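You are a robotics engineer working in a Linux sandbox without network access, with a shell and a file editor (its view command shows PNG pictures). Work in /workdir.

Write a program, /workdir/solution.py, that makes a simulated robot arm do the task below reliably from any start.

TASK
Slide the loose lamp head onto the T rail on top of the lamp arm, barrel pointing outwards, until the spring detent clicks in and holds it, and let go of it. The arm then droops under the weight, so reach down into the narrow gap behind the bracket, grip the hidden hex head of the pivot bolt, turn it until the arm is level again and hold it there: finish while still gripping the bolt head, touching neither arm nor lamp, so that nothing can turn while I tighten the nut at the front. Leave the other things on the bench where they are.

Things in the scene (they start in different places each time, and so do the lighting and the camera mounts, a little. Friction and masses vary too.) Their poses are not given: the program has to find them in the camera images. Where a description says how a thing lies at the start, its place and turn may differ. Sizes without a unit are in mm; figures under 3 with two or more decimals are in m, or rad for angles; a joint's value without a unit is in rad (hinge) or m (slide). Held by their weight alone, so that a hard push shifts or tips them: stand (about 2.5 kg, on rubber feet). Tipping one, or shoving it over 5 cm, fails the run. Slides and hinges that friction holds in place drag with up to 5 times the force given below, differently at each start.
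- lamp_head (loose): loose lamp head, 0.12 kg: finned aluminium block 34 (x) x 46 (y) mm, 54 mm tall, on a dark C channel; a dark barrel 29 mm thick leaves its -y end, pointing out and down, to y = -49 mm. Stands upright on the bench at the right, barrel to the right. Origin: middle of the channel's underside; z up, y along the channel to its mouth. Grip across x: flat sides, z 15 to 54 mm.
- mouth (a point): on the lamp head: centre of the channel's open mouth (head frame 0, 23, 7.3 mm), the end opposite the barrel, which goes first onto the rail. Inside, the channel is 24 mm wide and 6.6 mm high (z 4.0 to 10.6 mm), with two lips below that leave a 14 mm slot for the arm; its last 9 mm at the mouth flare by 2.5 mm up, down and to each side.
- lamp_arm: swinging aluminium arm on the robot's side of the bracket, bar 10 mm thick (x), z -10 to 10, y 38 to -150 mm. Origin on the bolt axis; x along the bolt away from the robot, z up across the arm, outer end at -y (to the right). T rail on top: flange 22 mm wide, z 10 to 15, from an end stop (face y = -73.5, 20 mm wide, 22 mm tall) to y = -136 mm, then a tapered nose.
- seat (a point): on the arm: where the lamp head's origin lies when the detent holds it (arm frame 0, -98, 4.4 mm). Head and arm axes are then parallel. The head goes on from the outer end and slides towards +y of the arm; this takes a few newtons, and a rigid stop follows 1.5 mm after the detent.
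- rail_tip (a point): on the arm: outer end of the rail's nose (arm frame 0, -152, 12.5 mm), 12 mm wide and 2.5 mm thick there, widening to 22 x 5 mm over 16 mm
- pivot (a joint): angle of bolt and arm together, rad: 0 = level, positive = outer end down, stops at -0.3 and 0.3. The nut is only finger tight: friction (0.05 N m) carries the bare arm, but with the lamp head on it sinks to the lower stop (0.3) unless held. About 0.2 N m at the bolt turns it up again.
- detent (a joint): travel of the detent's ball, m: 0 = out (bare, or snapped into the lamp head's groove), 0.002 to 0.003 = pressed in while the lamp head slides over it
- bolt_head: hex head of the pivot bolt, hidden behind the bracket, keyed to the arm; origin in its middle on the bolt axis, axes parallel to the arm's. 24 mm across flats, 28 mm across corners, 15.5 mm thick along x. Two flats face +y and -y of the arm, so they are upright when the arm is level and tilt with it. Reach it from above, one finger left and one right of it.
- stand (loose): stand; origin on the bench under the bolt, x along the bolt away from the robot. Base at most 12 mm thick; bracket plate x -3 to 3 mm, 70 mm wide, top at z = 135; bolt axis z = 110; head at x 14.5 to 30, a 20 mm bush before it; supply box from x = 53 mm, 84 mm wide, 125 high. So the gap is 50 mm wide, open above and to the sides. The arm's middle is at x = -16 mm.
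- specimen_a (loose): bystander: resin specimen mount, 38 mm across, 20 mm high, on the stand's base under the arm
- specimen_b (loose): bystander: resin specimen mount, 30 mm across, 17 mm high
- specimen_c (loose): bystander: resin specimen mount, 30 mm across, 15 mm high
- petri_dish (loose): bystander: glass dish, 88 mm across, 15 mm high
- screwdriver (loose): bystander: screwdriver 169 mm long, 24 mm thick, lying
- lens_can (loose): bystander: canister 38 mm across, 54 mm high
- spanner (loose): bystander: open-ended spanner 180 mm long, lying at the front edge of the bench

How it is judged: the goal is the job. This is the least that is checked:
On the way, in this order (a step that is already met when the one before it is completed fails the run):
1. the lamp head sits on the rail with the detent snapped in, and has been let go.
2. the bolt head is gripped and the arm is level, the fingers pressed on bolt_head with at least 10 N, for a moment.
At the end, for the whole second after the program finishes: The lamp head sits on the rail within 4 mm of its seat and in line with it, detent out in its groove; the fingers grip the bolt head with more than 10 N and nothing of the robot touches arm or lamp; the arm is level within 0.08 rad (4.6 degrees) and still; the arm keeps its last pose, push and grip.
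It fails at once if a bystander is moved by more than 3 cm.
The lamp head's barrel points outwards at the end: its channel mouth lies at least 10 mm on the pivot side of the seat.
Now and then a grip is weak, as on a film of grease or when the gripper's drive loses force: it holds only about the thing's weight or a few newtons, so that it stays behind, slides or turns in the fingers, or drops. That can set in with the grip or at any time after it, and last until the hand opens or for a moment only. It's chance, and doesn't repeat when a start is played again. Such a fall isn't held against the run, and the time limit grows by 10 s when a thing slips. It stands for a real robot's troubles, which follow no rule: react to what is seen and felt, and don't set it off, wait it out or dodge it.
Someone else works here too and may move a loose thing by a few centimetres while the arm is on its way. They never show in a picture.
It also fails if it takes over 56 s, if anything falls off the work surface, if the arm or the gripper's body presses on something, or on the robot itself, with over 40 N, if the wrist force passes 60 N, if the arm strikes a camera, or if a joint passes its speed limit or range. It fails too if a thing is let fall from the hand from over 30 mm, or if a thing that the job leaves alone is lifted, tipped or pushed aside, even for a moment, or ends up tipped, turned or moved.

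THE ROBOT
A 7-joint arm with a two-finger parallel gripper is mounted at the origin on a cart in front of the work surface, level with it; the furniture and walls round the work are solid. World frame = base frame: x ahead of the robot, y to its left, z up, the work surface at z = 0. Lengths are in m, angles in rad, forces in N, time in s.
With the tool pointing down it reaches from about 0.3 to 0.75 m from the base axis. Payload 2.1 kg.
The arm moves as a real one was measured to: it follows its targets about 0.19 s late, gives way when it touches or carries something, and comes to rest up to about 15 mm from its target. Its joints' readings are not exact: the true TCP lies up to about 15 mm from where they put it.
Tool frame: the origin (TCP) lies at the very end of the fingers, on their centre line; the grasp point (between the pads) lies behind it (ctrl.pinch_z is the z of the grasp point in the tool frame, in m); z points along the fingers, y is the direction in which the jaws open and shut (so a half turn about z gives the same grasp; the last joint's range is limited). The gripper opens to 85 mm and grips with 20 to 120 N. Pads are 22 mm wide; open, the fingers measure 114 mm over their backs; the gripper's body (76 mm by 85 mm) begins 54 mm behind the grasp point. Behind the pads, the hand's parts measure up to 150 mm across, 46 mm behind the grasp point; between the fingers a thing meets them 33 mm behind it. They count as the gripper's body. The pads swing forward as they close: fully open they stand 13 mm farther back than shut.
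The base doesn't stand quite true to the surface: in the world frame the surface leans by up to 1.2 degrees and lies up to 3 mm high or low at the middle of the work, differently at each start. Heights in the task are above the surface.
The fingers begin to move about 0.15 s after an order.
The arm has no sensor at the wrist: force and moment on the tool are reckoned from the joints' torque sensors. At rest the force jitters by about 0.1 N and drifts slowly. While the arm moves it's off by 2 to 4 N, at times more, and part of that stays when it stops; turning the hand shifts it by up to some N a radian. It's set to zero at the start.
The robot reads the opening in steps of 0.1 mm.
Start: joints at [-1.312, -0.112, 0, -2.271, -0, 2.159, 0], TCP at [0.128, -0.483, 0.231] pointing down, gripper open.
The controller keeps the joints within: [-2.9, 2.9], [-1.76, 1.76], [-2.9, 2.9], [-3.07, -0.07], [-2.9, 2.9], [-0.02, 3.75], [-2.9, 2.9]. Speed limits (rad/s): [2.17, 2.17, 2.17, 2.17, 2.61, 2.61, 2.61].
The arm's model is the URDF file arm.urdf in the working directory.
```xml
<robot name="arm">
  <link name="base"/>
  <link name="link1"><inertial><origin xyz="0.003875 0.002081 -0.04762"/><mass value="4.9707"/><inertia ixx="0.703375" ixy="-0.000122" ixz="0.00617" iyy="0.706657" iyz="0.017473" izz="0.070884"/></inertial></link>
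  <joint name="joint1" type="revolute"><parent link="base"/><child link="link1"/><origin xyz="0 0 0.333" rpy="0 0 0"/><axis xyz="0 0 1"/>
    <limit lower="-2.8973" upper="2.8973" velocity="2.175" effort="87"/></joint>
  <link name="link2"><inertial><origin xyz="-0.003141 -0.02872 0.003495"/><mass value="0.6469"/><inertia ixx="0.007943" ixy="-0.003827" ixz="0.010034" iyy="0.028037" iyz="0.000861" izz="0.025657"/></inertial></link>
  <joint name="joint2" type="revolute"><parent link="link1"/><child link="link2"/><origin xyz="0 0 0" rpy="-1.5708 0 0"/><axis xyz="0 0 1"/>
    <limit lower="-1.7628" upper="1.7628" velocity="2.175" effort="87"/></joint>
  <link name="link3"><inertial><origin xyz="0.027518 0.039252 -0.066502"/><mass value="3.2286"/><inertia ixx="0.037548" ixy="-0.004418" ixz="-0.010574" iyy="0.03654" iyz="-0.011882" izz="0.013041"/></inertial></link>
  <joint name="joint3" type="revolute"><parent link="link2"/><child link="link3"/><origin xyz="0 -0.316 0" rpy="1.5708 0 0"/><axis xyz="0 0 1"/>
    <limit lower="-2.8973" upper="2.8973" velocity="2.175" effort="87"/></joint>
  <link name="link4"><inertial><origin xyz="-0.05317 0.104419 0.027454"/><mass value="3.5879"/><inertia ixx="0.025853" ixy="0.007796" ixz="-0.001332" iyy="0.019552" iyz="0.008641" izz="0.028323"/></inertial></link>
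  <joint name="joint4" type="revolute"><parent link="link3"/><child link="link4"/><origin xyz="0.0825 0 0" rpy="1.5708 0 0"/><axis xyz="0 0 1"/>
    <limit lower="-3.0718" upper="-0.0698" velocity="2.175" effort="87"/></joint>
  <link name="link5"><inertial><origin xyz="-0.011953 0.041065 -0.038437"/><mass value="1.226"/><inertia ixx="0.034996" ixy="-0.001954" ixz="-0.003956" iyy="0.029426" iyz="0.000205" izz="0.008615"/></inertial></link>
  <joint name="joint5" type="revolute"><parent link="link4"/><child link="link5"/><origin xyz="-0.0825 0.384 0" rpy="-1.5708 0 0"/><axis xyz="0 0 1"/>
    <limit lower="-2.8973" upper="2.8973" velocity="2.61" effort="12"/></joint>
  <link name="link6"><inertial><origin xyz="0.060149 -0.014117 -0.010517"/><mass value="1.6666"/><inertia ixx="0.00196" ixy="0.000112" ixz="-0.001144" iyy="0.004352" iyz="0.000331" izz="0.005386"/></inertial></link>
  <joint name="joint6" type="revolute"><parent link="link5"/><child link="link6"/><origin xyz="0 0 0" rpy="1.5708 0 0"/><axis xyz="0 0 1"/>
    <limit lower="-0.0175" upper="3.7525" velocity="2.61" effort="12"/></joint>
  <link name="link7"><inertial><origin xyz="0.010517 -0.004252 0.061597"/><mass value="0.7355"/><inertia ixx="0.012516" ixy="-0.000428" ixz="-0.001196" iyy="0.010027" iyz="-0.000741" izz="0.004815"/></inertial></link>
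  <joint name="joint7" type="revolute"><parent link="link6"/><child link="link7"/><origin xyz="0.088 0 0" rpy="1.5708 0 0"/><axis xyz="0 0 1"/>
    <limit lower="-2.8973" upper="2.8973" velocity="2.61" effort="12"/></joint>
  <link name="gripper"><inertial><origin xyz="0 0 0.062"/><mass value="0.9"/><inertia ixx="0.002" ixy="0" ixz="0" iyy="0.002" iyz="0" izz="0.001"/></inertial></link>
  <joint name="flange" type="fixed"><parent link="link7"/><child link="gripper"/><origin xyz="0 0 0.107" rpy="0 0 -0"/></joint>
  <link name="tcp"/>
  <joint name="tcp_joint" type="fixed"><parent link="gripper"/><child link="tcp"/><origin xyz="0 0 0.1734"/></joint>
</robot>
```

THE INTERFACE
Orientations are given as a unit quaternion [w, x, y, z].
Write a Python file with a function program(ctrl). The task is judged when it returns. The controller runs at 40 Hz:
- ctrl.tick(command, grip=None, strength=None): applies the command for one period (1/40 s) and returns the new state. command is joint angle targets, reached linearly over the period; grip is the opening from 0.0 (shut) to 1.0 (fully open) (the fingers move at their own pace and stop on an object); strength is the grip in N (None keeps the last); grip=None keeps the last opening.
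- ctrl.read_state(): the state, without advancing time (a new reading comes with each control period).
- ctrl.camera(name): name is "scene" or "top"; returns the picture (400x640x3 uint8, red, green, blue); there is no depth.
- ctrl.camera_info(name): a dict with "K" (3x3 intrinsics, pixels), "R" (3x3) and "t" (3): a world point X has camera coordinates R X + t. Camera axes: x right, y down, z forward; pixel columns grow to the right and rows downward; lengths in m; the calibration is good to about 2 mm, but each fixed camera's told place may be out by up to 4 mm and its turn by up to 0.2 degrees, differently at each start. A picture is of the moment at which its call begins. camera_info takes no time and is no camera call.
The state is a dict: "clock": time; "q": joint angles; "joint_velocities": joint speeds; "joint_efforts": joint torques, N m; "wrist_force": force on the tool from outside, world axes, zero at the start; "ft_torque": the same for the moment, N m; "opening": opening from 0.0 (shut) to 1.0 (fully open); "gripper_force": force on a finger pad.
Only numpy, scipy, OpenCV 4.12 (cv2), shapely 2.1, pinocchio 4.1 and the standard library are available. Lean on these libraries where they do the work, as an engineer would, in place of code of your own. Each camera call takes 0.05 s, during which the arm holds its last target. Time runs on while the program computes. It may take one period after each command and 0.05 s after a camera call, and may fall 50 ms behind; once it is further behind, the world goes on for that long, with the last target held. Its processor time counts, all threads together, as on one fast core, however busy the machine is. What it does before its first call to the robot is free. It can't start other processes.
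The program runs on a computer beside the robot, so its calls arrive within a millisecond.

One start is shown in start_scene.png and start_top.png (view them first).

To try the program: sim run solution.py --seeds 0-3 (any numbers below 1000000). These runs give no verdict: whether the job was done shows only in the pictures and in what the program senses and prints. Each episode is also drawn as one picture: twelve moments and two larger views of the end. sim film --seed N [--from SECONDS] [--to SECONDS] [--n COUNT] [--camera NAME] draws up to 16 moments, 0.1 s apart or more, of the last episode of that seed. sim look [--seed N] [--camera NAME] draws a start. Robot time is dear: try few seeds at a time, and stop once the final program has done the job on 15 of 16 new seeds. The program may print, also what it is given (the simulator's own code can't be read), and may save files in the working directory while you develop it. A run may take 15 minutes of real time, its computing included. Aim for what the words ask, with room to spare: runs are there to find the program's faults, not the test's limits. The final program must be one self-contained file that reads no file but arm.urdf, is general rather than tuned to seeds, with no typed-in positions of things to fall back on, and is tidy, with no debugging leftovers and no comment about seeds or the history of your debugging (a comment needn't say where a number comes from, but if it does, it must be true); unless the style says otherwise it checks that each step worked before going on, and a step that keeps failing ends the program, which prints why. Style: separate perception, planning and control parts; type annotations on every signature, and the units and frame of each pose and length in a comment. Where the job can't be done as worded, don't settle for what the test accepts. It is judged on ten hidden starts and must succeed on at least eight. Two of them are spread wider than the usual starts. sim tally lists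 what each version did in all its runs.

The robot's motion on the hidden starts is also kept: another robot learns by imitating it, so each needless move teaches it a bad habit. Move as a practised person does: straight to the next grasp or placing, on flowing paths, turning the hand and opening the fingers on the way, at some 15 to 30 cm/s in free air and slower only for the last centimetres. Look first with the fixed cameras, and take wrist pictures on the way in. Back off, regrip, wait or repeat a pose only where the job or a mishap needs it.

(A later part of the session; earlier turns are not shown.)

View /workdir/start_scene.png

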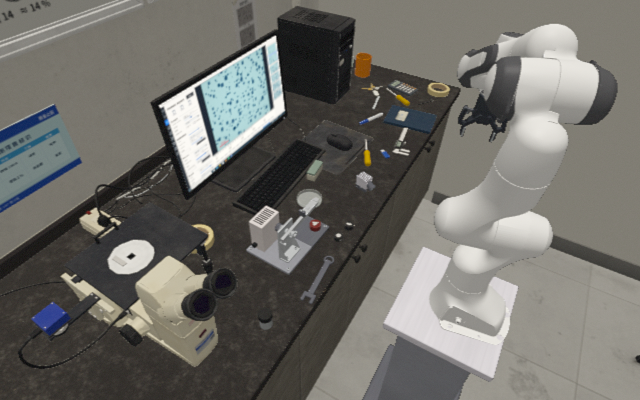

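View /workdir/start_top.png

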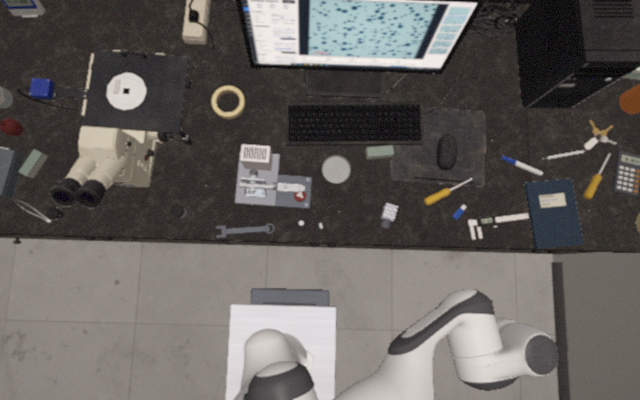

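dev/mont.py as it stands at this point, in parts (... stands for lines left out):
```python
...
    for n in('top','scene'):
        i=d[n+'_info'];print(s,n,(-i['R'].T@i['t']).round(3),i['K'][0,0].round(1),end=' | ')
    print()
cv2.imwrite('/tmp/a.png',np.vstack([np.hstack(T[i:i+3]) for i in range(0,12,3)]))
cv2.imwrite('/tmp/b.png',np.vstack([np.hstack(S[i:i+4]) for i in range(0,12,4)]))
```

```bash
cd /workdir; cat > solution.py <<'E'
"""Slide the lamp head onto its rail, then level the lamp arm by its bolt and hold it.

Perception  fits drawn models of the stand, lamp head and fingers to both fixed cameras. Seeing
            the hand and its target in the same pictures cancels camera and joint-reading errors.
Planning    chooses grips and builds paths from overlapping smooth strokes.
Control     makes the soft, sticky arm follow those paths.
Job         strings the steps together, checks each one and recovers from mishaps.

Units are m, rad, s and N unless a comment says mm or px. A pose is a 4x4 matrix. "World" is the
base frame as the cameras see it, "robot" is the base frame as the joint readings give it. The
hand frame is the tool frame moved back to the grasp point.
"""
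from __future__ import annotations

import time
from collections import deque
from collections.abc import Callable, Sequence
from dataclasses import dataclass, replace
from typing import Any

import cv2
import numpy as np
import pinocchio as pin
from scipy.linalg import block_diag

cv2.setNumThreads(1)

Array = np.ndarray
Numbers = Sequence[float] | Array
X_AXIS, Y_AXIS, Z_AXIS = np.eye(3)

JAW_SPAN = 0.085                          # m, fully open
HEAD_WIDTH = 0.034                        # m, across the lamp head's flat sides
BOLT_WIDTH = 0.024                        # m, across the bolt head's flats
PIVOT_STOP = 0.3                          # rad, the lamp arm's travel each way
ARM_ORIGIN = (-0.016, 0.0, 0.110)         # m, stand frame
SEAT = np.array([0.0, -0.098, 0.0044])    # m, arm frame: the seated lamp head's origin
ENTRY_Y = -0.175                          # m, arm frame: that origin when mouth meets rail tip


class Failure(Exception):
    """The job cannot go on; the message says why."""


class Mishap(Exception):
    """A step went wrong but may be tried again; the message says how."""


def pose(position: Numbers = (0, 0, 0), turn: Numbers = (0, 0, 0)) -> Array:
    """Pose from a position (m) and a rotation vector (rad), in the caller's frame."""
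    result = np.eye(4)
    result[:3, :3] = pin.exp3(np.asarray(turn, float))
    result[:3, 3] = position
    return result


def local(frame: Array, point: Array) -> Array:
    """A point (m, in the pose's parent frame) expressed in the pose's own frame."""
    return (point - frame[:3, 3]) @ frame[:3, :3]


def upright(place: Numbers, lean: Numbers) -> Array:
    """World pose of a thing at (x, y, z, yaw) on a bench that leans by `lean` about x and y."""
    return pose(place[:3], (*lean, 0)) @ pose(turn=Z_AXIS * place[3])


def arm_frame(stand: Array, pivot: float) -> Array:
    """World pose of the lamp arm, from the stand's world pose and the pivot angle (rad)."""
    return stand @ pose(ARM_ORIGIN, X_AXIS * pivot)


def grip_frame(hold: Numbers, side: int) -> Array:
    """Hand pose in the lamp head's frame.

    `hold` is the grasp point's y and z (m) and the hand's tilt towards the barrel (rad).
    `side` (+1 or -1) picks one of the two grips that lie half a turn apart.
    """
    return (pose((0, hold[0], hold[1]), X_AXIS * hold[2])
            @ pose(turn=Z_AXIS * side * np.pi / 2) @ pose(turn=X_AXIS * np.pi))


# ======================================================================================
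# Perception: models
# ======================================================================================

@dataclass(frozen=True, eq=False)
class Model:
    """Convex solids, painted in the order of their faces. Lengths in m, in its own frame."""
    points: Array
    faces: list[Array]      # indices into points
    planes: Array           # per face: outward normal and offset
    greys: Array            # per face: usual grey level


@dataclass(frozen=True)
class Part:
    """A model at a world pose. Fits compare pixels on and round the subject parts only."""
    model: Model
    frame: Array
    subject: bool = False


def loft(first: Any, second: Any, grey: float) -> Model:
    """Convex solid between two matching rings of points (mm, model frame)."""
    points, n = np.vstack([first, second]) / 1000, len(first)
    faces = [np.arange(n), np.arange(n, 2 * n)]
    faces += [np.array([i, (i + 1) % n, n + (i + 1) % n, n + i]) for i in range(n)]
    corners = points[np.array([face[:3] for face in faces])]
    normals = np.cross(corners[:, 1] - corners[:, 0], corners[:, 2] - corners[:, 0])
    normals *= np.sign(np.sum(normals * (corners[:, 0] - points.mean(0)), 1, keepdims=True))
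    planes = np.c_[normals, np.sum(normals * corners[:, 0], 1)]
    return Model(points, faces, planes, np.full(len(faces), float(grey)))


def prism(x: Numbers, outline: Any, grey: float) -> Model:
    """A (y, z) outline drawn out over an x range (mm, model frame)."""
    return loft(*([(end, *corner) for corner in outline] for end in x), grey)


def box(x: Numbers, y: Numbers, z: Numbers, grey: float) -> Model:
    """Box over three ranges (mm, model frame)."""
    return prism(x, [(y[0], z[0]), (y[1], z[0]), (y[1], z[1]), (y[0], z[1])], grey)


def ring(radius: float, corners: int) -> Array:
    """Regular polygon round the origin, in the radius's unit, with a corner on the second axis."""
    angles = np.arange(corners) * 2 * np.pi / corners
    return radius * np.c_[np.sin(angles), np.cos(angles)]


def join(*models: Model) -> Model:
    """One model that paints the given ones in turn."""
    starts = np.cumsum([0] + [len(model.points) for model in models])
    return Model(np.vstack([model.points for model in models]),
                 [face + start for model, start in zip(models, starts) for face in model.faces],
                 np.vstack([model.planes for model in models]),
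                 np.concatenate([model.greys for model in models]))


# Stand frame and arm frame, mm. Sizes that the task does not give were measured in pictures.
BASE = join(box((-56, 44), (-170, -62), (0, 8), 105), box((-56, 109), (-63, 63), (0, 11), 160),
            box((53, 103), (-42, 42), (11, 125), 175), box((62, 95), (-33, 33), (124.9, 125), 170))
BRACKET = join(box((-3, 3), (-35, 35), (11, 135), 140), box((-33, -3), (-27, 27), (11, 19), 180))
BOLT = join(prism((30.5, 46), ring(13.9, 6), 90), prism((19, 30.5), ring(10, 8), 160))
LAMP_ARM = join(
    prism((5, 13), ring(10, 8), 160), box((-5, 5), (-150, 38), (-10, 10), 165),
    loft([(-11, -136, 10), (11, -136, 10), (11, -136, 15), (-11, -136, 15)],
         [(-6, -152, 11.3), (6, -152, 11.3), (6, -152, 13.7), (-6, -152, 13.7)], 185),
    box((-11, 11), (-136, -73.5), (10, 15), 185), box((-10, 10), (-73.5, -65), (11, 32), 85),
    prism((-19, -5), ring(13, 6), 160))

# Lamp head frame, mm.
BARREL = loft([(x, -23, 33 + 1.1 * z) for x, z in ring(14, 8)],
              [(x, -44 - 0.42 * z, 23.5 + 0.91 * z) for x, z in ring(14, 8)], 80)
BLOCK = join(box((-17, 17), (-23, 23), (0, 15), 60), box((-17.5, 17.5), (-23, 23), (15, 53.5), 150))
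MOUTH_END = join(box((-17, -9), (22.9, 23), (0, 13), 85), box((9, 17), (22.9, 23), (0, 13), 85),
                 box((-12, 12), (23, 26), (26, 41), 60))


def hand_models(gap: float) -> tuple[Model, list[Model], list[Model], list[Model]]:
    """The hand at an opening (m), in the hand frame: its body, then pads, fingers and links,
    each as [-y side, +y side]."""
    def link(start: Array, end: Array, half: float) -> list[Array]:
        along = (end - start) / np.linalg.norm(end - start) * half
        across = np.array([-along[1], along[0]])
        start, end = start - 0.7 * along, end + 0.7 * along
        return [start - across, end - across, end + across, start + across]

    face = gap * 500                                  # all in mm, as (y, z)
    swing = np.arccos((face - 5.7) / 57.5)
    root, crank_root = np.array([13.2, -83.0]), np.array([30.6, -89.0])
    knuckle = root + 57.5 * np.array([np.cos(swing), np.sin(swing)])
    heel = knuckle + (18, -6.5)
    crank = crank_root + 31.7 * np.array([np.cos(swing - 0.99), np.sin(swing - 0.99)])
    tip = knuckle[1] + 44.5
    pad = [(face, tip - 37), (face + 7.5, tip - 37), (face + 7.5, tip), (face, tip)]
    finger = [(face + 7.5, tip - 9), (face + 12, tip - 13), heel + (6, 0), heel - (0, 6),
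              (face + 7.5, knuckle[1] - 5)]
    pads, fingers, links = [], [], []
    for flip in (np.array([-1, 1]), np.array([1, 1])):
        pads.append(prism((-11, 11), pad * flip, 130))
        pads[-1].greys[[3, 5]] = 38                   # gripping face and back are black
        fingers.append(prism((-8, 8), finger * flip, 38))
        links.append(join(prism((-17, 17), link(root, knuckle, 5) * flip, 38),
                          prism((-14, 14), link(crank, heel, 6) * flip, 38)))
    body = join(box((-33, 33), (-30, 30), (-103, -76), 38),
                loft(*([(*corner, z) for corner in ring(38, 8)] for z in (-155, -103)), 38))
    return body, pads, fingers, links


def stand_parts(stand: Array, pivot: float, subject: bool = False) -> list[Part]:
    """Stand (world pose) and lamp arm, far to near for cameras on the robot's side."""
    arm = arm_frame(stand, pivot)
    return [Part(BASE, stand, subject), Part(BOLT, arm, subject),
            Part(BRACKET, stand, subject), Part(LAMP_ARM, arm, subject)]


def head_parts(head: Array, eye: Array, subject: bool = True) -> list[Part]:
    """The lamp head (world pose), far to near from `eye` (m, world)."""
    parts = [Part(model, head, subject) for model in (BARREL, BLOCK, MOUTH_END)]
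    return parts if local(head, eye)[1] > 0 else parts[::-1]


def hand_parts(picture: Picture, offset: Array, between: list[Part], subject: bool) -> list[Part]:
    """The hand, moved by `offset` (m, robot to world), round what lies between its fingers."""
    hand = pose(offset) @ picture.hand
    body, pads, fingers, links = picture.hand_models
    far, near = (0, 1) if local(hand, picture.eye)[1] > 0 else (1, 0)
    return [Part(fingers[far], hand), Part(pads[far], hand, subject), *between,
            Part(pads[near], hand, subject), Part(fingers[near], hand),
            Part(links[far], hand), Part(body, hand), Part(links[near], hand)]


# ======================================================================================
# Perception: drawing and fitting
# ======================================================================================

FINE = 5                                        # drawn samples per pixel, each way
LENS_BLUR = {"top": 0.6, "scene": 0.3}          # px
OUTLIER = 20.0                                  # grey levels at which a pixel counts half
PIXEL_NOISE = 25.0                              # grey levels, model errors included

Window = tuple[slice, slice]                    # rows and columns of a picture


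@dataclass(frozen=True)
class Picture:
    """A grey picture, with the camera and the robot as they were when it was taken."""
    camera: str
    grey: Array
    bare: Array             # the same view without the stand and the lamp head
    clear: Array            # 1 where the robot's arm does not block the view
    intrinsics: Array       # px
    view: Array             # world to camera, 3x4, m
    hand: Array             # robot frame
    hand_models: tuple[Model, list[Model], list[Model], list[Model]]

    @property
    def eye(self) -> Array:
        """The camera's place (m, world)."""
        return -self.view[:, 3] @ self.view[:, :3]

    def project(self, points: Array, frame: Array = np.eye(4)) -> Array:
        """Pixels (column, row) of points (m) given in `frame` (a world pose)."""
        matrix = self.intrinsics @ self.view @ frame
        rays = points @ matrix[:, :3].T + matrix[:, 3]
        return rays[..., :2] / rays[..., 2:]

    def point_at(self, pixel: Array, height: float) -> Array:
        """The point (m, world) that shows at a pixel and lies at the given world z."""
        ray = np.linalg.solve(self.intrinsics, np.r_[pixel, 1]) @ self.view[:, :3]
        return self.eye + ray * (height - self.eye[2]) / ray[2]

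    def nudged(self, nudge: Array) -> Picture:
        """With the scene camera moved along its x and y (m), to agree with the top camera."""
        if self.camera == "top":
            return self
        return replace(self, view=self.view + np.outer(np.r_[nudge, 0], [0, 0, 0, 1]))

    def window(self, parts: list[Part], margin: int) -> Window:
        """The pixels that the subject parts span, with a margin (px)."""
        pixels = np.vstack([self.project(p.model.points, p.frame) for p in parts if p.subject])
        size = np.array(self.grey.shape[::-1])
        low = np.clip(pixels.min(0).astype(int) - margin, 0, size - 2)
        high = np.clip(pixels.max(0).astype(int) + margin + 2, low + 2, size)
        return slice(low[1], high[1]), slice(low[0], high[0])


# What is to be seen for given values of the unknowns: the picture to draw in, and its parts.
Scene = Callable[[Array, Picture], tuple[Picture, list[Part]]]


def enlarge(image: Array) -> Array:
    """An 8-bit canvas to draw on, FINE times the image's size."""
    return cv2.resize(image.astype(np.uint8), None, fx=FINE, fy=FINE,
                      interpolation=cv2.INTER_NEAREST)


def soften(image: Array, blur: float) -> Array:
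    """Gaussian blur (px)."""
    size = 2 * int(2 * blur + 0.8) + 1
    return cv2.GaussianBlur(image.astype(np.float32, copy=False), (size, size), blur)


def shrink(canvas: Array, blur: float) -> Array:
    """A canvas as a camera with this blur (px) would show it."""
    size = canvas.shape[1] // FINE, canvas.shape[0] // FINE
    return soften(cv2.resize(canvas, size, interpolation=cv2.INTER_AREA), blur)


def paint(canvas: Array, picture: Picture, window: Window, parts: list[Part],
          values: dict[Model, Array] | None = None) -> Array:
    """Fill the faces turned to the camera with their values (by default their usual greys)."""
    corner, eye = np.array([window[1].start, window[0].start]), picture.eye
    for part in parts:
        model = part.model
        pixels = (picture.project(model.points, part.frame) - corner + 0.5) * FINE - 0.5
        pixels = np.rint(pixels * 16).astype(np.int32)
        fills = (values[model] if values else model.greys).tolist()
        facing = model.planes[:, :3] @ local(part.frame, eye) > model.planes[:, 3]
        for face in np.flatnonzero(facing):
            cv2.fillConvexPoly(canvas, pixels[model.faces[face]], fills[face], cv2.LINE_8, 4)
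    return canvas


def erase(image: Array, picture: Picture, parts: list[Part]) -> Array:
    """The image with the parts painted out by what surrounds them."""
    window = picture.window(parts, 10)
    cover = shrink(paint(enlarge(0 * image[window]), picture, window, parts), 1.0) > 0.5
    result = image.copy()
    result[window] = cv2.inpaint(image[window].astype(np.uint8), cover.astype(np.uint8), 2,
                                 cv2.INPAINT_TELEA)
    return result


@dataclass(frozen=True)
class Fit:
    """Fitted unknowns."""
    values: Array
    spread: Array           # their covariance
    misfit: float           # share of the compared pixels that the model does not explain
    pixels: float           # how many were compared


def compare(original: Picture, scene: Scene, values: Array, steps: Array,
            blur: float) -> tuple[Array, Array, float, float]:
    """Gauss-Newton terms of one picture, its unexplained pixels and its compared pixels.

    The light is not known, so each face takes the grey that suits the picture best, within
    limits. `steps` are the unknowns' difference steps; `blur` (px) widens the basin.
    """
    picture, parts = scene(values, original)
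    window = picture.window(parts, int(3 + 2 * blur))
    seen, bare = soften(picture.grey[window], blur), soften(picture.bare[window], blur)
    drawn_blur = float(np.hypot(blur, LENS_BLUR[picture.camera]))
    rows, columns = seen.shape

    starts = np.cumsum([1] + [len(part.model.faces) for part in parts])
    numbers = {part.model: np.arange(a, b) for part, a, b in zip(parts, starts, starts[1:])}
    labels = paint(np.zeros((rows * FINE, columns * FINE), np.uint16), picture, window, parts, numbers)
    greys = np.concatenate([[0], *(part.model.greys for part in parts)])
    subject = np.concatenate([[0], *([part.subject] * len(part.model.faces) for part in parts)])
    shown = np.bincount(labels.ravel(), minlength=len(greys)) > 0
    shown[0] = True
    cell = np.arange(rows * FINE)[:, None] // FINE * columns + np.arange(columns * FINE) // FINE
    shares = np.bincount((cell * shown.sum() + (np.cumsum(shown) - 1)[labels]).ravel(),
                         minlength=seen.size * shown.sum()).reshape(rows, columns, -1)
    shares = soften(shares, drawn_blur).reshape(rows, columns, -1) / FINE ** 2
    near = cv2.dilate(np.uint8(shares @ subject[shown] > 0.1), np.ones((3, 3), np.uint8))
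    used = near & picture.clear[window] > 0
    if used.sum() < 25:
        return np.zeros((len(values), len(values))), np.zeros(len(values)), 0.0, 0.0

    faces, usual = shares[used][:, 1:], greys[shown][1:]
    target = seen[used] - shares[used][:, 0] * bare[used]
    weights, trust = np.ones(len(target), np.float32), 0.3 * (blur / 0.6) ** 3
    for _ in range(3):
        weighted = faces.T * weights
        normal = weighted @ faces + trust * np.eye(len(usual))
        lit = np.linalg.solve(normal, weighted @ target + trust * usual)
        lit = np.clip(lit, 0.55 * usual, np.minimum(1.5 * usual + 15, 255))
        errors = target - faces @ lit
        weights = np.float32(1 / (1 + (errors / OUTLIER) ** 2))
    greys[np.flatnonzero(shown)[1:]] = lit
    fills, backdrop = {model: greys[ids] for model, ids in numbers.items()}, enlarge(bare)

    def drawn(change: Array) -> Array:
        view, moved = scene(values + change, original)
        return shrink(paint(backdrop.copy(), view, window, moved, fills), drawn_blur)[used]

    slopes = np.column_stack([(drawn(change) - drawn(-change)) / (2 * change.sum())
                              for change in np.diag(steps * max(1.0, blur))])
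    free = slopes - faces @ np.linalg.solve(normal, weighted @ slopes)
    scale = weights / (PIXEL_NOISE * blur / 0.6) ** 2 * (blur / 0.6)
    return ((free.T * scale) @ slopes, (free.T * scale) @ errors,
            float(np.sum(1 - weights)), float(len(weights)))


def search(picture: Picture, parts_at: Callable[[Array], list[Part]], start: Array, reach: float,
           turns: Array, count: int = 1) -> list[Array]:
    """The best distinct matches (x, y, z, yaw; world) within `reach` (m) and `turns` (rad) of
    the place `start`, for a thing on the bench."""
    grey = np.where(picture.clear, picture.grey, picture.bare)
    anchor = picture.project(start[:3])
    span = int(np.linalg.norm(picture.project(start[:3] + reach * Y_AXIS) - anchor)) + 1
    padded = cv2.copyMakeBorder(grey, *[span] * 4, cv2.BORDER_REPLICATE)
    scores = []
    for turn in turns:
        parts = parts_at(start + (0, 0, 0, turn))
        rows, columns = window = picture.window(parts, 3)
        area = padded[rows.start:rows.stop + 2 * span, columns.start:columns.stop + 2 * span]
        bench = np.full_like(grey[window], np.median(area[::4, ::4]))
        template = shrink(paint(enlarge(bench), picture, window, parts), 0.8)
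        scores.append(cv2.matchTemplate(area, template, cv2.TM_CCOEFF_NORMED))
    best, found = np.max(scores, 0), []
    for _ in range(count):
        column, row = cv2.minMaxLoc(best)[3]
        turn = turns[np.argmax([score[row, column] for score in scores])]
        point = picture.point_at(anchor + (column - span, row - span), start[2])
        found.append(np.r_[point, start[3] + turn])
        cv2.circle(best, (column, row), 12, -1.0, -1)
    return found


# ======================================================================================
# Perception: what the program knows about the scene
# ======================================================================================

WIDE_FIT = (2.0, 2.0, 1.3, 0.8, 0.6, 0.6)       # px of blur in each round of a fit
CLOSE_FIT = (1.0, 0.6, 0.6, 0.6)
GOOD_FIT = 0.3                                  # most misfit of a thing that is really there
BENCH_LEFT = np.array([0.5, 0.15, 0.0, 0.0])    # middles of the two areas searched (m, world)
BENCH_RIGHT = np.array([0.5, -0.25, 0.0, 0.0])
ALL_TURNS = np.arange(24) * np.pi / 12 - np.pi

# Capsules round the robot's links: joint, two ends (m, that joint's frame), radius (m).
LINK_CAPSULES = (
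    (3, (0, 0, -0.316), (0, 0, 0), 0.09), (4, (0, 0, -0.07), (0, 0, 0.07), 0.07),
    (5, (0, 0, -0.384), (0, 0, -0.22), 0.065), (5, (0, 0.03, -0.22), (0, 0.07, -0.13), 0.05),
    (5, (0, 0.075, -0.13), (0, 0.08, 0), 0.052), (5, (0, 0.08, 0), (0, 0, 0), 0.055),
    (6, (0, 0, 0), (0.088, 0, 0), 0.055), (6, (0.088, 0.035, 0), (0.088, -0.06, 0), 0.05),
    (7, (0, 0, 0.08), (0.05, 0.05, 0.08), 0.03))


class Eyes:
    """Takes pictures and keeps the estimates. The arm goes on moving while it computes."""

    def __init__(self, ctrl: Any, arm: Arm) -> None:
        self.ctrl, self.arm = ctrl, arm
        self.bare: dict[str, Array] = {}
        self.stand_place = np.zeros(4)              # x, y, z, yaw (world)
        self.lean = np.zeros(2)                     # of the bench about world x and y
        self.pivot = 0.0
        self.head_place = np.zeros(4)               # x, y, z, yaw (world) while on the bench
        self.nudges = np.zeros((2, 2))              # scene camera's, at the head and the stand (m)
        self.nudge_sites = np.array([-1.0, 1.0])    # world y of those two (m)
        self.offset = np.zeros(3)                   # the hand, robot to world (m)
        self.hold, self.side = np.zeros(3), 1       # the lamp head in the hand; see grip_frame
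        self.spread = np.diag([0.007 ** 2] * 3 + [1e-6] * 3)    # covariance of offset and hold
        self.last_seen = arm.hand[:3, 3]            # where the hand was last measured (m, robot)

    @property
    def stand(self) -> Array:
        """The stand's world pose."""
        return upright(self.stand_place, self.lean)

    @property
    def lamp_arm(self) -> Array:
        """The lamp arm's world pose."""
        return arm_frame(self.stand, self.pivot)

    @property
    def loose_head(self) -> Array:
        """The lamp head's world pose while it stands on the bench."""
        return upright(self.head_place, self.lean)

    @property
    def held_head(self) -> Array:
        """The lamp head's world pose while it is in the hand."""
        return pose(self.offset) @ self.arm.hand @ np.linalg.inv(grip_frame(self.hold, self.side))

    def take(self, cameras: Sequence[str] = ("top", "scene")) -> list[Picture]:
        """Pictures from the named cameras, set to agree best near the hand."""
        pictures = []
        for camera in cameras:
            self.arm.step(pause=0.05)
            q, gap, hand = self.arm.q, self.arm.gap, self.arm.hand
            grey = cv2.transform(np.float32(self.ctrl.camera(camera)), np.full((1, 3), 1 / 3))
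            info = self.ctrl.camera_info(camera)
            picture = Picture(camera, grey, self.bare.get(camera, grey), np.ones(grey.shape, np.uint8),
                              np.array(info["K"]), np.c_[info["R"], info["t"]], hand, hand_models(gap))
            for ends, radius in self.arm.kinematics.capsules(q, LINK_CAPSULES):
                depth = np.min(ends @ picture.view[2, :3]) + picture.view[2, 3]
                width = int(2 * (radius + 0.006) * picture.intrinsics[0, 0] / depth)
                cv2.line(picture.clear, *picture.project(ends + self.offset).astype(int).tolist(), 0, width)
            pictures.append(picture)
        return pictures

    def aligned(self, pictures: list[Picture], y: float) -> list[Picture]:
        """The pictures with the cameras set to agree for things near this world y (m)."""
        nudge = np.array([np.interp(y, self.nudge_sites, axis) for axis in self.nudges.T])
        return [picture.nudged(nudge) for picture in pictures]

    def fit(self, pictures: list[Picture], scene: Scene, guess: Array, spread: Array,
            steps: Numbers, blurs: Numbers) -> Fit:
        """Fit a scene's unknowns to the pictures, from a guess with covariance `spread`."""
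        values, prior = np.array(guess, float), np.linalg.inv(spread)
        for blur in blurs:
            terms = []
            for picture in pictures:
                self.arm.keep_up()
                terms.append(compare(picture, scene, values, np.array(steps), blur))
            information, pull, unexplained, pixels = (sum(term) for term in zip(*terms))
            values += np.linalg.solve(prior + information, pull + prior @ (guess - values))
        return Fit(values, np.linalg.inv(prior + information), unexplained / max(pixels, 1), pixels)

    def spot_stand(self, picture: Picture, start: Array, reach: float) -> Array:
        """The stand's rough place (x, y, z, yaw; world) within `reach` (m) of `start`."""
        def parts_at(place: Array) -> list[Part]:
            return stand_parts(upright(place, self.lean), self.pivot, True)

        place = search(picture, parts_at, start, reach, np.linspace(-0.45, 0.45, 7))[0]
        self.arm.keep_up()
        return search(picture, parts_at, place, 0.015, np.linspace(-0.1, 0.1, 5))[0]

    def measure_stand(self, pictures: list[Picture]) -> None:
        """Refine stand, pivot, lean and camera nudge from the first pictures."""
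        def scene(values: Array, picture: Picture) -> tuple[Picture, list[Part]]:
            return picture.nudged(values[7:]), stand_parts(upright(values[:4], values[4:6]), values[6], True)

        pictures = [replace(picture, bare=self.bare[picture.camera]) for picture in pictures]
        fit = self.fit(pictures, scene, np.r_[self.stand_place, np.zeros(5)],
                       np.diag(np.square([0.02, 0.02, 0.004, 0.1, 0.012, 0.012, 0.2, 0.006, 0.006])),
                       [0.001] * 3 + [0.01] * 4 + [0.001] * 2, WIDE_FIT + (0.6, 0.6))
        if fit.misfit > GOOD_FIT:
            raise Failure("the stand is not to be seen")
        self.stand_place, self.lean, self.pivot = fit.values[:4], fit.values[4:6], fit.values[6]
        self.nudges[1], self.nudge_sites[1] = fit.values[7:], self.stand_place[1] - 0.1
        for picture in self.aligned(pictures, self.stand_place[1]):
            self.bare[picture.camera] = erase(picture.bare, picture, stand_parts(self.stand, self.pivot, True))

    def find_head(self, pictures: list[Picture]) -> None:
        """Search the bench for the upright lamp head and nudge the scene camera for it."""
        def scene(values: Array, picture: Picture) -> tuple[Picture, list[Part]]:
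            return picture.nudged(values[4:]), head_parts(upright(values[:4], self.lean), picture.eye)

        top = pictures[0]
        top = replace(top, grey=erase(top.grey, top, stand_parts(self.stand, self.pivot, True)))
        for place in search(top, lambda at: head_parts(upright(at, self.lean), top.eye),
                            BENCH_RIGHT, 0.27, ALL_TURNS, 4):
            views = [replace(p, bare=erase(p.grey, p, scene(np.r_[place, 0, 0], p)[1] + head_parts(
                upright(place, self.lean) @ pose((0, 0, 0.027)) @ np.diag([1.6, 1.4, 1.4, 1]) @ pose((0, 0, -0.027)), p.eye))) for p in pictures]
            fit = self.fit(views, scene, np.r_[place, 0, 0],
                           np.diag(np.square([0.01, 0.01, 0.005, 0.3, 0.006, 0.006])),
                           [0.001] * 3 + [0.04] + [0.001] * 2, WIDE_FIT + (0.6,))
            if fit.misfit < GOOD_FIT:
                self.head_place = fit.values[:4]
                self.nudges[:], self.nudge_sites[0] = fit.values[4:], self.head_place[1]
                for picture in pictures:
                    view, parts = scene(fit.values, picture)
                    self.bare[picture.camera] = erase(picture.grey, view, parts)
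                return
        raise Failure("no upright lamp head is to be seen on the bench")

    def survey(self) -> list[Picture]:
        """First look: the stand roughly and the lamp head. Returns the pictures."""
        pictures = self.take()
        self.stand_place = self.spot_stand(pictures[0], BENCH_LEFT, 0.25)
        self.find_head(pictures)
        return pictures

    def hand_spread(self, picture: Picture) -> Array:
        """Covariance of offset and hold: the joints' errors tell differently at a new place."""
        travel = np.linalg.norm(picture.hand[:3, 3] - self.last_seen)
        return self.spread + np.diag([(0.001 + 0.015 * travel) ** 2] * 3 + [0.0005 ** 2] * 2 + [0.01 ** 2])

    def track_fingers(self, pictures: list[Picture], head: Array) -> Fit:
        """Measure the open hand's offset, with the lamp head (world pose) standing by."""
        def scene(values: Array, picture: Picture) -> tuple[Picture, list[Part]]:
            return picture, (stand_parts(self.stand, self.pivot)
                             + hand_parts(picture, values, head_parts(head, picture.eye, False), True))

        spread = self.hand_spread(pictures[0])[:3, :3]
        fit = self.fit(self.aligned(pictures, head[1, 3]), scene, self.offset, spread, [0.001] * 3, WIDE_FIT)
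        if fit.pixels and fit.misfit < GOOD_FIT:
            self.offset, self.last_seen = fit.values, pictures[0].hand[:3, 3]
            self.spread = block_diag(fit.spread, self.spread[3:, 3:])
        return fit

    def track_loose_head(self, pictures: list[Picture]) -> Fit:
        """Refit the lamp head on the bench."""
        def scene(values: Array, picture: Picture) -> tuple[Picture, list[Part]]:
            head = upright((*values[:2], self.head_place[2], values[2]), self.lean)
            return picture, hand_parts(picture, self.offset, head_parts(head, picture.eye), False)

        fit = self.fit(self.aligned(pictures, self.head_place[1]), scene, self.head_place[[0, 1, 3]],
                       np.diag(np.square([0.003, 0.003, 0.05])), [0.001, 0.001, 0.04], CLOSE_FIT[:2])
        return fit

    def note_grip(self, side: int) -> None:
        """Work out how the lamp head sits in the hand that has just closed on it."""
        hand = np.linalg.inv(self.loose_head) @ pose(self.offset) @ self.arm.hand
        self.hold, self.side = np.r_[hand[1:3, 3], np.arctan2(hand[1, 2], -hand[2, 2])], side
        follows = np.vstack([np.eye(3), self.loose_head[:3, 1:3].T, np.zeros(3)])
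        self.spread = (follows @ self.spread[:3, :3] @ follows.T
                       + np.diag(np.square([0.0015] * 5 + [0.02])))

    def track_held_head(self, pictures: list[Picture], blurs: Numbers, on_rail: bool = False) -> Fit:
        """Measure hand offset and hold, and the pivot too once the lamp head may have turned it."""
        def scene(values: Array, picture: Picture) -> tuple[Picture, list[Part]]:
            head = pose(values[:3]) @ picture.hand @ np.linalg.inv(grip_frame(values[3:6], self.side))
            parts = stand_parts(self.stand, values[6] if on_rail else self.pivot)
            parts[-1] = replace(parts[-1], subject=on_rail)
            return picture, parts + hand_parts(picture, values[:3], head_parts(head, picture.eye), True)

        guess, spread = np.r_[self.offset, self.hold], self.hand_spread(pictures[0])
        steps = [0.001] * 5 + [0.04]
        if on_rail:
            guess, spread, steps = np.r_[guess, self.pivot], block_diag(spread, 0.1 ** 2), steps + [0.015]
        fit = self.fit(self.aligned(pictures, pictures[0].hand[1, 3]), scene, guess, spread, steps, blurs)
        if fit.pixels and fit.misfit < GOOD_FIT:
            self.offset, self.hold, self.spread = fit.values[:3], fit.values[3:6], fit.spread[:6, :6]
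            self.last_seen = pictures[0].hand[:3, 3]
            self.pivot = fit.values[6] if on_rail else self.pivot
        return fit

    def track_lamp(self, pictures: list[Picture], guesses: Numbers) -> Fit:
        """Measure the pivot, and how far (m) the mounted lamp head lies inwards of its seat."""
        def scene(values: Array, picture: Picture) -> tuple[Picture, list[Part]]:
            parts = stand_parts(self.stand, values[0])
            parts[-1] = replace(parts[-1], subject=True)
            head = head_parts(parts[-1].frame @ pose(SEAT + values[1] * Y_AXIS), picture.eye)
            return picture, parts + hand_parts(picture, self.offset, head, False)

        pictures = self.aligned(pictures, self.stand_place[1])
        spread, steps = np.diag([0.15 ** 2, 0.01 ** 2]), [0.01, 0.001]
        rough = min((self.fit(pictures, scene, np.array([guess, 0]), spread, steps, (2.0, 1.3))
                     for guess in guesses), key=lambda fit: fit.misfit)
        fit = self.fit(pictures, scene, rough.values, spread, steps, CLOSE_FIT)
        self.pivot = fit.values[0]
        return fit


# ======================================================================================
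# Planning
# ======================================================================================

JOINT_LOW = np.array([-2.9, -1.76, -2.9, -3.07, -2.9, -0.02, -2.9])
JOINT_HIGH = np.array([2.9, 1.76, 2.9, -0.07, 2.9, 3.75, 2.9])
EASY_LOW = np.array([-2.6, -1.5, -2.6, -2.9, -2.6, 0.3, -2.65])      # range that plans keep to
EASY_HIGH = np.array([2.6, 1.5, 2.6, -0.95, 2.6, 3.5, 2.65])
ELBOW = 0.6                           # rad at joint 3: keeps the forearm out of the top view
HEAD_GRASP = (-0.003, 0.038)          # m, y and z of the grasp point in the lamp head's frame
HEAD_TILTS = (0.72, 0.6, 0.48, 0.36, 0.2, 0.0)      # rad; more tilt lets the top camera see more
BOLT_GRASP = (0.042, 0.0, 0.004)      # m, arm frame: on the bolt head, near the gap's middle


def to_stance(hand: Array, twist_near: float) -> Array:
    """A hand pose as the vector that paths are made in, in the pose's own parent frame:
    position (m), swing from straight down (rad about x and y), twist (rad) and elbow (rad)."""
    axis = np.cross(-Z_AXIS, hand[:3, 2])
    swing = axis / np.sinc(np.arccos(np.clip(-hand[2, 2], -1, 1)) / np.pi)
    x_axis = pin.exp3(-swing) @ hand[:3, 0]
    twist = (np.arctan2(x_axis[1], x_axis[0]) - twist_near + np.pi) % (2 * np.pi) - np.pi
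    return np.r_[hand[:3, 3], swing[:2], twist_near + twist, ELBOW]


def from_stance(stance: Array) -> Array:
    """The hand pose of a stance, in the same frame."""
    return upright(stance[[0, 1, 2, 5]], stance[3:5]) @ np.diag([1.0, -1.0, -1.0, 1.0])


class Kinematics:
    """The arm's model. Poses and points are in the robot frame."""

    def __init__(self, pinch_z: float) -> None:
        self.model = pin.buildModelFromUrdf("arm.urdf")
        self.frame = self.model.getFrameId("tcp")
        self.model.frames[self.frame].placement *= pin.SE3(pose(Z_AXIS * pinch_z))
        self.data = self.model.createData()

    def hand(self, q: Array) -> Array:
        """The hand's pose."""
        pin.framesForwardKinematics(self.model, self.data, q)
        return self.data.oMf[self.frame].homogeneous

    def jacobian(self, q: Array) -> Array:
        """Hand velocity (m/s, then rad/s) per joint speed."""
        return pin.computeFrameJacobian(self.model, self.data, q, self.frame, pin.LOCAL_WORLD_ALIGNED)

    def inertia(self, q: Array) -> Array:
        """The joint-space mass matrix."""
        return pin.crba(self.model, self.data, q)

    def capsules(self, q: Array, capsules: Sequence[tuple]) -> list[tuple[Array, float]]:
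        """Ends (m) and radius (m) of capsules fixed to the links."""
        pin.forwardKinematics(self.model, self.data, q)
        return [(np.array([self.data.oMi[joint].act(np.array(end, float)) for end in ends]), radius)
                for joint, *ends, radius in capsules]

    def solve(self, stance: Array, q: Array) -> Array:
        """Joint angles for a stance, from angles `q` that are close to them."""
        goal = from_stance(stance)
        for _ in range(3):
            hand = self.hand(q)
            error = np.r_[goal[:3, 3] - hand[:3, 3], pin.log3(goal[:3, :3] @ hand[:3, :3].T),
                          stance[6] - q[2]]
            slopes = np.vstack([self.jacobian(q), np.eye(7)[2]])
            q = q + np.linalg.solve(slopes.T @ slopes + 1e-5 * np.eye(7), slopes.T @ error)
        return q

    def follow(self, start: Array, end: Array, q: Array) -> Array:
        """Joint angles at even steps on the line between two stances, from `q` at the first."""
        path = [q]
        count = 2 + int(np.abs((end - start) / np.repeat([0.04, 0.2], [3, 4])).max())
        for stance in np.linspace(start, end, count)[1:]:
            path.append(self.solve(stance, path[-1]))
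        return np.array(path)

    def route(self, stance: Array, q: Array, hands: Sequence[Array],
              turns: int = 0) -> tuple[float, list[Array]]:
        """Effort (joint travel; infinite if out of range) and stances of a tour of hand poses.
        `turns` adds whole turns to the first twist; later ones go whichever way is easier."""
        effort, stances = 0.0, []
        for hand in hands:
            options = []
            nearest = to_stance(hand, stance[5])
            for extra in {0.0, -2 * np.pi * np.sign(nearest[5] - stance[5])}:
                end = nearest + extra * np.eye(7)[5]
                if abs(end[5] - stance[5]) > 4.0:
                    continue
                path = self.follow(stance, end, q)
                reached = np.allclose(self.hand(path[-1]), hand, atol=0.002)
                fits = reached and np.all((path[1:] > EASY_LOW) & (path[1:] < EASY_HIGH))
                options.append((np.abs(np.diff(path, axis=0)).sum() if fits else np.inf, end, path[-1]))
            travel, stance, q = min(options, key=lambda option: option[0])
            effort += travel
            stances.append(stance)
            if np.isinf(effort):
                break
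        return effort, stances


def on_rail(lamp_arm: Array, y: float) -> Array:
    """World pose of the lamp head in line with the rail, its origin at this arm-frame y (m)."""
    return lamp_arm @ pose((0, y, SEAT[2]))


def bolt_frame(lamp_arm: Array, height: float, flipped: bool) -> Array:
    """World pose of the hand square to the bolt head's flats, `height` (m) above its grip."""
    return (lamp_arm @ pose(BOLT_GRASP + height * Z_AXIS, Z_AXIS * np.pi * flipped)
            @ pose(turn=X_AXIS * np.pi))


def choose_grip(arm: Arm, head: Array, lamp_arm: Array) -> tuple[Array, int, float]:
    """Hold, side and twist of the most tilted grip that reaches both the lamp head and the rail
    (world poses), on the side that takes the least joint travel."""
    for tilt in HEAD_TILTS:
        hold, options = np.r_[HEAD_GRASP, tilt], []
        for side in (1, -1):
            grip = grip_frame(hold, side)
            effort, stances = arm.kinematics.route(arm.goal, arm.goal_q, [
                head @ grip, on_rail(lamp_arm, ENTRY_Y) @ grip])
            options.append((effort, side, stances[0][5]))
        effort, side, twist = min(options)
        if np.isfinite(effort):
            return hold, side, twist
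    raise Failure("the lamp head is out of reach")


@dataclass(frozen=True)
class Stroke:
    """A smooth change of stance. Strokes add up, so overlapping ones make a flowing path."""
    change: Array
    start: float            # s, on the robot's clock
    cruise: float           # s that it would take at full speed throughout
    ramp: float             # s to speed up, and to slow down

    @property
    def end(self) -> float:
        """When it is over (s)."""
        return self.start + self.cruise + self.ramp

    def at(self, clock: float) -> Array:
        """The part of the change that is done by then."""
        def run(elapsed: float) -> float:
            u = min(max(elapsed / self.ramp, 0.0), 1.0)
            return self.ramp * (u ** 3 - u ** 4 / 2) + max(elapsed - self.ramp, 0.0)

        elapsed = clock - self.start
        return self.change * (run(elapsed) - run(elapsed - self.cruise)) / self.cruise


# ======================================================================================
# Control
# ======================================================================================

PERIOD = 1 / 40
JOINT_PACE = 1.4            # rad/s, the most that a stroke asks of a joint
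DELAY = 0.1                 # s from a reference to the arm being there

# The arm's own servo, fitted to a logged motion: springs and dampers at the joints (N m/rad,
# N m s/rad) and at the hand (N/m and N m/rad, N s/m and N m s/rad), and dry friction (N m).
JOINT_SPRINGS = np.diag([75.0, 52, 62, 61, 68, 52, 18])
JOINT_DAMPERS = np.diag([6.8, 8.9, 5.9, 14, 5.9, 5, 2])
HAND_SPRINGS = np.repeat([330.0, 21], 3)
HAND_DAMPERS = np.repeat([24.0, 2.5], 3)
DRY_FRICTION = np.array([1.15, 1.3, 0.6, 1.2, 1.65, 1.2, 0.58])


class Arm:
    """Follows the planned strokes. Stances and poses are in the robot frame."""

    def __init__(self, ctrl: Any) -> None:
        self.ctrl, self.kinematics = ctrl, Kinematics(ctrl.pinch_z)
        self.state = ctrl.read_state()
        self.base = np.r_[to_stance(self.hand, 0.0)[:6], self.q[2]]     # stance before the strokes
        self.strokes: list[Stroke] = []
        self.goal_q = self.q
        self.history = deque([(self.clock, self.q, np.zeros(7))], 12)   # clock, reference, speed
        self.speed, self.trim = np.zeros(7), np.zeros(7)
        self.jaws, self.strength = JAW_SPAN, 60.0                       # ordered gap (m), grip (N)
        self.force, self.tare = np.zeros(3), np.zeros(3)                # N, world axes
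        self.watch: Callable[[], None] | None = None                    # may raise at each step
        self.stepped = time.thread_time()

    @property
    def clock(self) -> float:
        """The robot's time (s)."""
        return self.state["clock"]

    @property
    def q(self) -> Array:
        """The measured joint angles."""
        return np.array(self.state["q"])

    @property
    def hand(self) -> Array:
        """The measured hand pose."""
        return self.kinematics.hand(self.q)

    @property
    def gap(self) -> float:
        """The measured opening (m)."""
        return self.state["opening"] * JAW_SPAN

    @property
    def load(self) -> Array:
        """Force on the hand since the last taring (N, world axes)."""
        return self.force - self.tare

    @property
    def goal(self) -> Array:
        """The stance at which the planned strokes end."""
        return self.base + sum(stroke.change for stroke in self.strokes)

    @property
    def end(self) -> float:
        """When the arm will be at its goal (s)."""
        return max((stroke.end for stroke in self.strokes), default=0.0) + DELAY

    def stance_at(self, clock: float) -> Array:
        """The planned stance at a time."""
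        return self.base + sum(stroke.at(clock) for stroke in self.strokes)

    def move(self, hand: Array, speed: float, ramp: float, start: float = 0.0,
             twist: float | None = None) -> Stroke:
        """Add a stroke that takes the goal to a hand pose at up to `speed` (m/s), beginning at
        `start` or now. `twist` (rad) says which way round, if not the nearest."""
        goal = self.goal
        target = to_stance(hand, goal[5] if twist is None else twist)
        path = self.kinematics.follow(goal, target, self.goal_q)
        joint_time = np.abs(np.diff(path, axis=0)).max() * (len(path) - 1) / JOINT_PACE
        cruise = max(np.linalg.norm(target[:3] - goal[:3]) / speed, joint_time, PERIOD)
        self.strokes.append(Stroke(target - goal, max(start, self.clock), cruise, ramp))
        self.goal_q = path[-1]
        return self.strokes[-1]

    def halt(self) -> None:
        """Drop the plan and come smoothly to rest."""
        here = self.stance_at(self.clock)
        velocity = (self.stance_at(self.clock + PERIOD) - here) / PERIOD
        brake = Stroke(velocity * 0.2, self.clock - 0.2, 0.2, 0.2)
        self.base, self.strokes = here - brake.at(self.clock), [brake]
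        self.goal_q = self.kinematics.solve(self.goal, self.history[-1][1])

    def relax(self) -> None:
        """Drop the plan and stop pressing: the goal becomes the place where the arm is."""
        self.base = np.r_[to_stance(self.hand, self.stance_at(self.clock)[5])[:6], self.q[2]]
        self.strokes, self.goal_q, self.speed = [], self.q, np.zeros(7)
        self.history = deque([(self.clock, self.q, np.zeros(7))], 12)

    def step(self, pause: float = 0.0) -> None:
        """Run one control period. `pause` (s) is how long its target will then be held."""
        self.state = self.ctrl.read_state()
        clock, (before, last, _) = self.clock + PERIOD, self.history[-1]
        reference = self.kinematics.solve(self.stance_at(clock), last)
        speed = (reference - last) / (clock - before)
        acceleration = (speed - self.speed) / 2 / PERIOD
        self.speed = (self.speed + speed) / 2
        self.history.append((clock, reference, speed))

        due = clock - DELAY - PERIOD
        then, due_q, due_speed = min(self.history, key=lambda entry: abs(entry[0] - due))
        error = due_q + due_speed * (due - then) - self.q
        self.trim = np.clip(self.trim + 2.7 * PERIOD * np.clip(error, -0.01, 0.01), -0.08, 0.08)
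        jacobian = self.kinematics.jacobian(reference)
        springs = JOINT_SPRINGS + jacobian.T * HAND_SPRINGS @ jacobian
        dampers = JOINT_DAMPERS + jacobian.T * HAND_DAMPERS @ jacobian
        torque = (dampers @ speed + self.kinematics.inertia(reference) @ acceleration
                  + 0.6 * DRY_FRICTION * np.tanh((speed + 5 * error) / 0.02))
        command = (reference + speed * pause / 2 + np.linalg.solve(springs, torque) + self.trim
                   + 0.55 * error + 0.04 * (due_speed - self.state["joint_velocities"]))

        self.state = self.ctrl.tick(np.clip(command, JOINT_LOW + 0.03, JOINT_HIGH - 0.03),
                                    self.jaws / JAW_SPAN, self.strength)
        self.stepped = time.thread_time()
        self.force += 0.4 * (self.state["wrist_force"] - self.force)
        if self.watch:
            self.watch()

    def keep_up(self) -> None:
        """Step if computing has used up much of the period while the arm should be moving."""
        if self.strokes and time.thread_time() - self.stepped > PERIOD / 2:
            self.step()

    def run_until(self, clock: float, done: Callable[[], bool] = lambda: False) -> bool:
        """Follow the plan until a time (s), or until `done`. Returns whether it was done."""
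        while self.clock < clock:
            self.step()
            if done():
                return True
        return False


# ======================================================================================
# The job
# ======================================================================================

FREE_SPEED = 0.27           # m/s


class Job:
    """The steps of the task. Poses handed to `reach` are in the world frame."""

    def __init__(self, ctrl: Any) -> None:
        self.arm = Arm(ctrl)
        self.eyes = Eyes(ctrl, self.arm)

    def reach(self, hand: Array, speed: float, ramp: float, start: float = 0.0,
              twist: float | None = None) -> Stroke:
        """Add a stroke to a world pose of the hand; see Arm.move."""
        return self.arm.move(pose(-self.eyes.offset) @ hand, speed, ramp, start, twist)

    def close_on(self, width: float, strength: float) -> None:
        arm = self.arm
        arm.jaws, arm.strength = 0.0, strength
        arm.run_until(arm.clock + 1.2, lambda: arm.state["gripper_force"] > strength / 2)
        arm.run_until(arm.clock + 0.1)

    def run(self) -> None:
        arm, eyes = self.arm, self.eyes
        pictures = eyes.survey()
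        hold, side, twist = choose_grip(arm, eyes.loose_head, eyes.lamp_arm)
        grip = grip_frame(hold, side)
        arm.jaws = 0.072
        over = self.reach(pose((0, 0, 0.10)) @ eyes.loose_head @ grip, FREE_SPEED, 0.5, twist=twist)
        self.reach(pose((0, 0, 0.045)) @ eyes.loose_head @ grip, 0.09, 0.5, over.end - 0.5)
        eyes.measure_stand(pictures)
        arm.run_until(over.end - 0.15)
        pictures = eyes.take()
        eyes.track_loose_head(pictures)
        eyes.track_fingers(pictures, eyes.loose_head)
        self.reach(pose((0, 0, 0.045)) @ eyes.loose_head @ grip, 0.09, 0.3)
        self.reach(eyes.loose_head @ grip, 0.09, 0.4)
        arm.run_until(arm.end - 0.15)
        self.close_on(HEAD_WIDTH, 80)
        eyes.note_grip(side)

        def rail(y: float) -> Array:
            return on_rail(eyes.lamp_arm, y) @ grip_frame(eyes.hold, side)

        far = rail(ENTRY_Y - 0.075)
        lifted = pose(eyes.offset) @ from_stance(arm.goal)
        lifted[2, 3] = far[2, 3]
        twist = arm.kinematics.route(arm.goal, arm.goal_q, [far])[1][0][5]
        lift = self.reach(lifted, 0.2, 0.4)
        over = self.reach(far, FREE_SPEED, 0.5, lift.start + 0.3, twist)
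        self.reach(rail(ENTRY_Y - 0.012), 0.06, 0.5, over.end - 0.5)
        arm.run_until(over.end - 0.15)
        for blurs in (WIDE_FIT, CLOSE_FIT):
            eyes.track_held_head(eyes.take(), blurs)
            self.reach(rail(ENTRY_Y - 0.012), 0.06, 0.3)
        arm.run_until(arm.end - 0.3)
        arm.tare = arm.force.copy()
        self.reach(rail(SEAT[1] + 0.025), 0.04, 0.3)
        along = eyes.lamp_arm[:3, 1]
        arm.run_until(arm.end, lambda: -arm.load @ along > 11)
        arm.relax()
        eyes.track_held_head(eyes.take(), CLOSE_FIT, True)
        print("seat", local(eyes.lamp_arm, eyes.held_head[:3, 3]) - SEAT)
        if abs(local(eyes.lamp_arm, eyes.held_head[:3, 3]) - SEAT).max() > 0.008:
            return
        arm.jaws = 0.058
        arm.run_until(arm.clock + 0.3)
        lift = self.reach(pose((0, 0, 0.065)) @ pose(eyes.offset) @ from_stance(arm.goal), 0.18, 0.4)
        eyes.pivot = PIVOT_STOP
        options = [(*arm.kinematics.route(arm.goal, arm.goal_q, [bolt_frame(eyes.lamp_arm, 0.08, f)]), f) for f in (False, True)]
        _, stances, flipped = min(options, key=lambda o: o[0])
        over = self.reach(bolt_frame(eyes.lamp_arm, 0.085, flipped), 0.2, 0.5, lift.start + 0.35, stances[0][5])
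        self.reach(bolt_frame(eyes.lamp_arm, 0.05, flipped), 0.07, 0.5, over.end - 0.5)
        arm.run_until(over.end - 0.2)
        pictures = eyes.take(["scene"])
        eyes.track_lamp(pictures, (0.0, 0.15, 0.3))
        eyes.track_fingers(pictures, on_rail(eyes.lamp_arm, SEAT[1]))
        self.reach(bolt_frame(eyes.lamp_arm, 0.05, flipped), 0.07, 0.3)
        arm.tare = arm.force.copy()
        self.reach(bolt_frame(eyes.lamp_arm, 0.0, flipped), 0.07, 0.4)
        if arm.run_until(arm.end - 0.1, lambda: np.linalg.norm(arm.load) > 12):
            return
        self.close_on(BOLT_WIDTH, 60)
        arm.relax()
        eyes.pivot = 0.0
        self.reach(bolt_frame(eyes.lamp_arm, 0.0, flipped), 0.1, 0.7)
        arm.run_until(arm.end + 0.1)
        eyes.track_lamp(eyes.take(["scene"]), (0.0,))
        arm.run_until(arm.clock + 0.3)


def program(ctrl: Any) -> None:
    """Do the job, or print why it had to stop."""
    try:
        Job(ctrl).run()
    except Failure as failure:
        print(f"stopped: {failure}")
E
cat > dev/wrap.py <<'E'
import pickle,time,sys,types,traceback,numpy as np
sol=types.ModuleType('sol');sys.modules['sol']=sol
exec(compile(open('solution.py').read(),'solution.py','exec'),sol.__dict__)
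np.set_printoptions(suppress=True,linewidth=170,precision=4)
class Rec:
    def __init__(s,c): s.c=c;s.pinch_z=c.pinch_z;s.log=[];s.pics=[];s.fits=[];s.job=None
    def read_state(s): return s.c.read_state()
    def camera_info(s,n): return s.c.camera_info(n)
    def tick(s,q,g=None,st=None):
        r=s.c.tick(q,g,st);a=s.arm;s.log.append((np.array(q),r,a.history[-1][1],a.tare.copy()));return r
    def camera(s,n):
        st=s.c.read_state();im=s.c.camera(n);s.pics.append((n,st,im));return im
def program(ctrl):
    R=Rec(ctrl);oi=sol.Arm.step;of=sol.Eyes.fit
    def step(self,*a,**k): R.arm=self;return oi(self,*a,**k)
    def fit(self,pictures,scene,guess,spread,steps,blurs,*a,**k):
        t0=self.arm.clock;r=of(self,pictures,scene,guess,spread,steps,blurs,*a,**k);R.eyes=self
        nm=scene.__qualname__.split('.')[1]
        R.fits.append((nm,t0,r.values,[(lambda v,p:(v.camera,v.grey[v.window(p,8)],v.bare[v.window(p,8)],v.clear[v.window(p,8)],sol.shrink(sol.paint(sol.enlarge(v.bare[v.window(p,8)]),v,v.window(p,8),p),.5)))(*scene(r.values,x)) for x in pictures],
          {k:np.copy(v) for k,v in self.__dict__.items() if k not in('ctrl','arm','bare')}))
        print(f'{t0:5.2f}-{self.arm.clock:5.2f} {nm:17s} mis {r.misfit:.2f} px {r.pixels:.0f}',r.values,'d',(r.values-guess).round(4))
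        return r
    sol.Arm.step=step;sol.Eyes.fit=fit
    try: sol.program(R)
    except Exception: traceback.print_exc(file=sys.stdout)
    finally:
        sol.Arm.step=oi;sol.Eyes.fit=of
        pickle.dump((R.log,R.pics,R.fits,{n:ctrl.camera_info(n) for n in('top','scene')}),open('data/last.pk','wb'))
E
cat > dev/r.sh <<'E'
#!/bin/bash
cd /workdir
for s in "$@"; do sim run dev/wrap.py --seeds $s | grep -v '^1 run'; mv data/last.pk data/r$s.pk; done
E
chmod +x dev/r.sh
cat > dev/an.py <<'E'
import sys;sys.path.insert(0,'dev');sys.path.insert(0,'.')
import solution as sol,pickle,numpy as np
from plot import *
from rc import sheet
log,pics,fits,info=pickle.load(open(f'data/r{sys.argv[1]}.pk','rb'));K=sol.Kinematics(-.0187)
t0,t1=(float(sys.argv[2]),float(sys.argv[3])) if len(sys.argv)>2 else (0,99)
log=[l for l in log if t0<l[1]['clock']<t1]
t=np.array([l[1]['clock'] for l in log]);g=lambda k:np.array([l[1][k] for l in log]);q=g('q');ref=np.array([l[2] for l in log])
refd=np.array([np.interp(t-.1,t,r) for r in ref.T]).T
H=np.array([K.hand(x) for x in q]);Hr=np.array([K.hand(x) for x in refd]);p=H[:,:3,3]
er=np.array([sol.pin.log3(a[:3,:3]@b[:3,:3].T) for a,b in zip(H,Hr)])
plot(t,[('pos',p-p[0]),('speed, dt',np.c_[np.linalg.norm(np.gradient(p,t,axis=0),axis=1),np.r_[0,np.diff(t)]]),('err mm',np.clip((p-Hr[:,:3,3])*1e3,-12,12)),('rot err mrad',er*1e3),('F',g('wrist_force')),('open,gf',np.c_[g('opening')*85,g('gripper_force')]),('qd',g('joint_velocities'))],'/tmp/a.png',H=190)
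ims=[]
for nm,tt,v,views,_ in fits:
    if not t0<=tt<t1:continue
    for cam,gr,bare,clear,dr in views:
        im=np.hstack([gr*(.5+.5*clear),dr]);im=cv2.resize(255*(np.clip(im,0,255)/255)**.7,None,fx=300/max(gr.shape[0],gr.shape[1]*1.25),fy=300/max(gr.shape[0],gr.shape[1]*1.25),interpolation=0).astype(np.uint8)
        cv2.putText(im,f'{nm} {tt:.1f}',(2,12),0,.45,255);ims.append(im)
sheet(ims,1,4,'/tmp/b.png')
E
dev/r.sh 0; python dev/an.py 0
```

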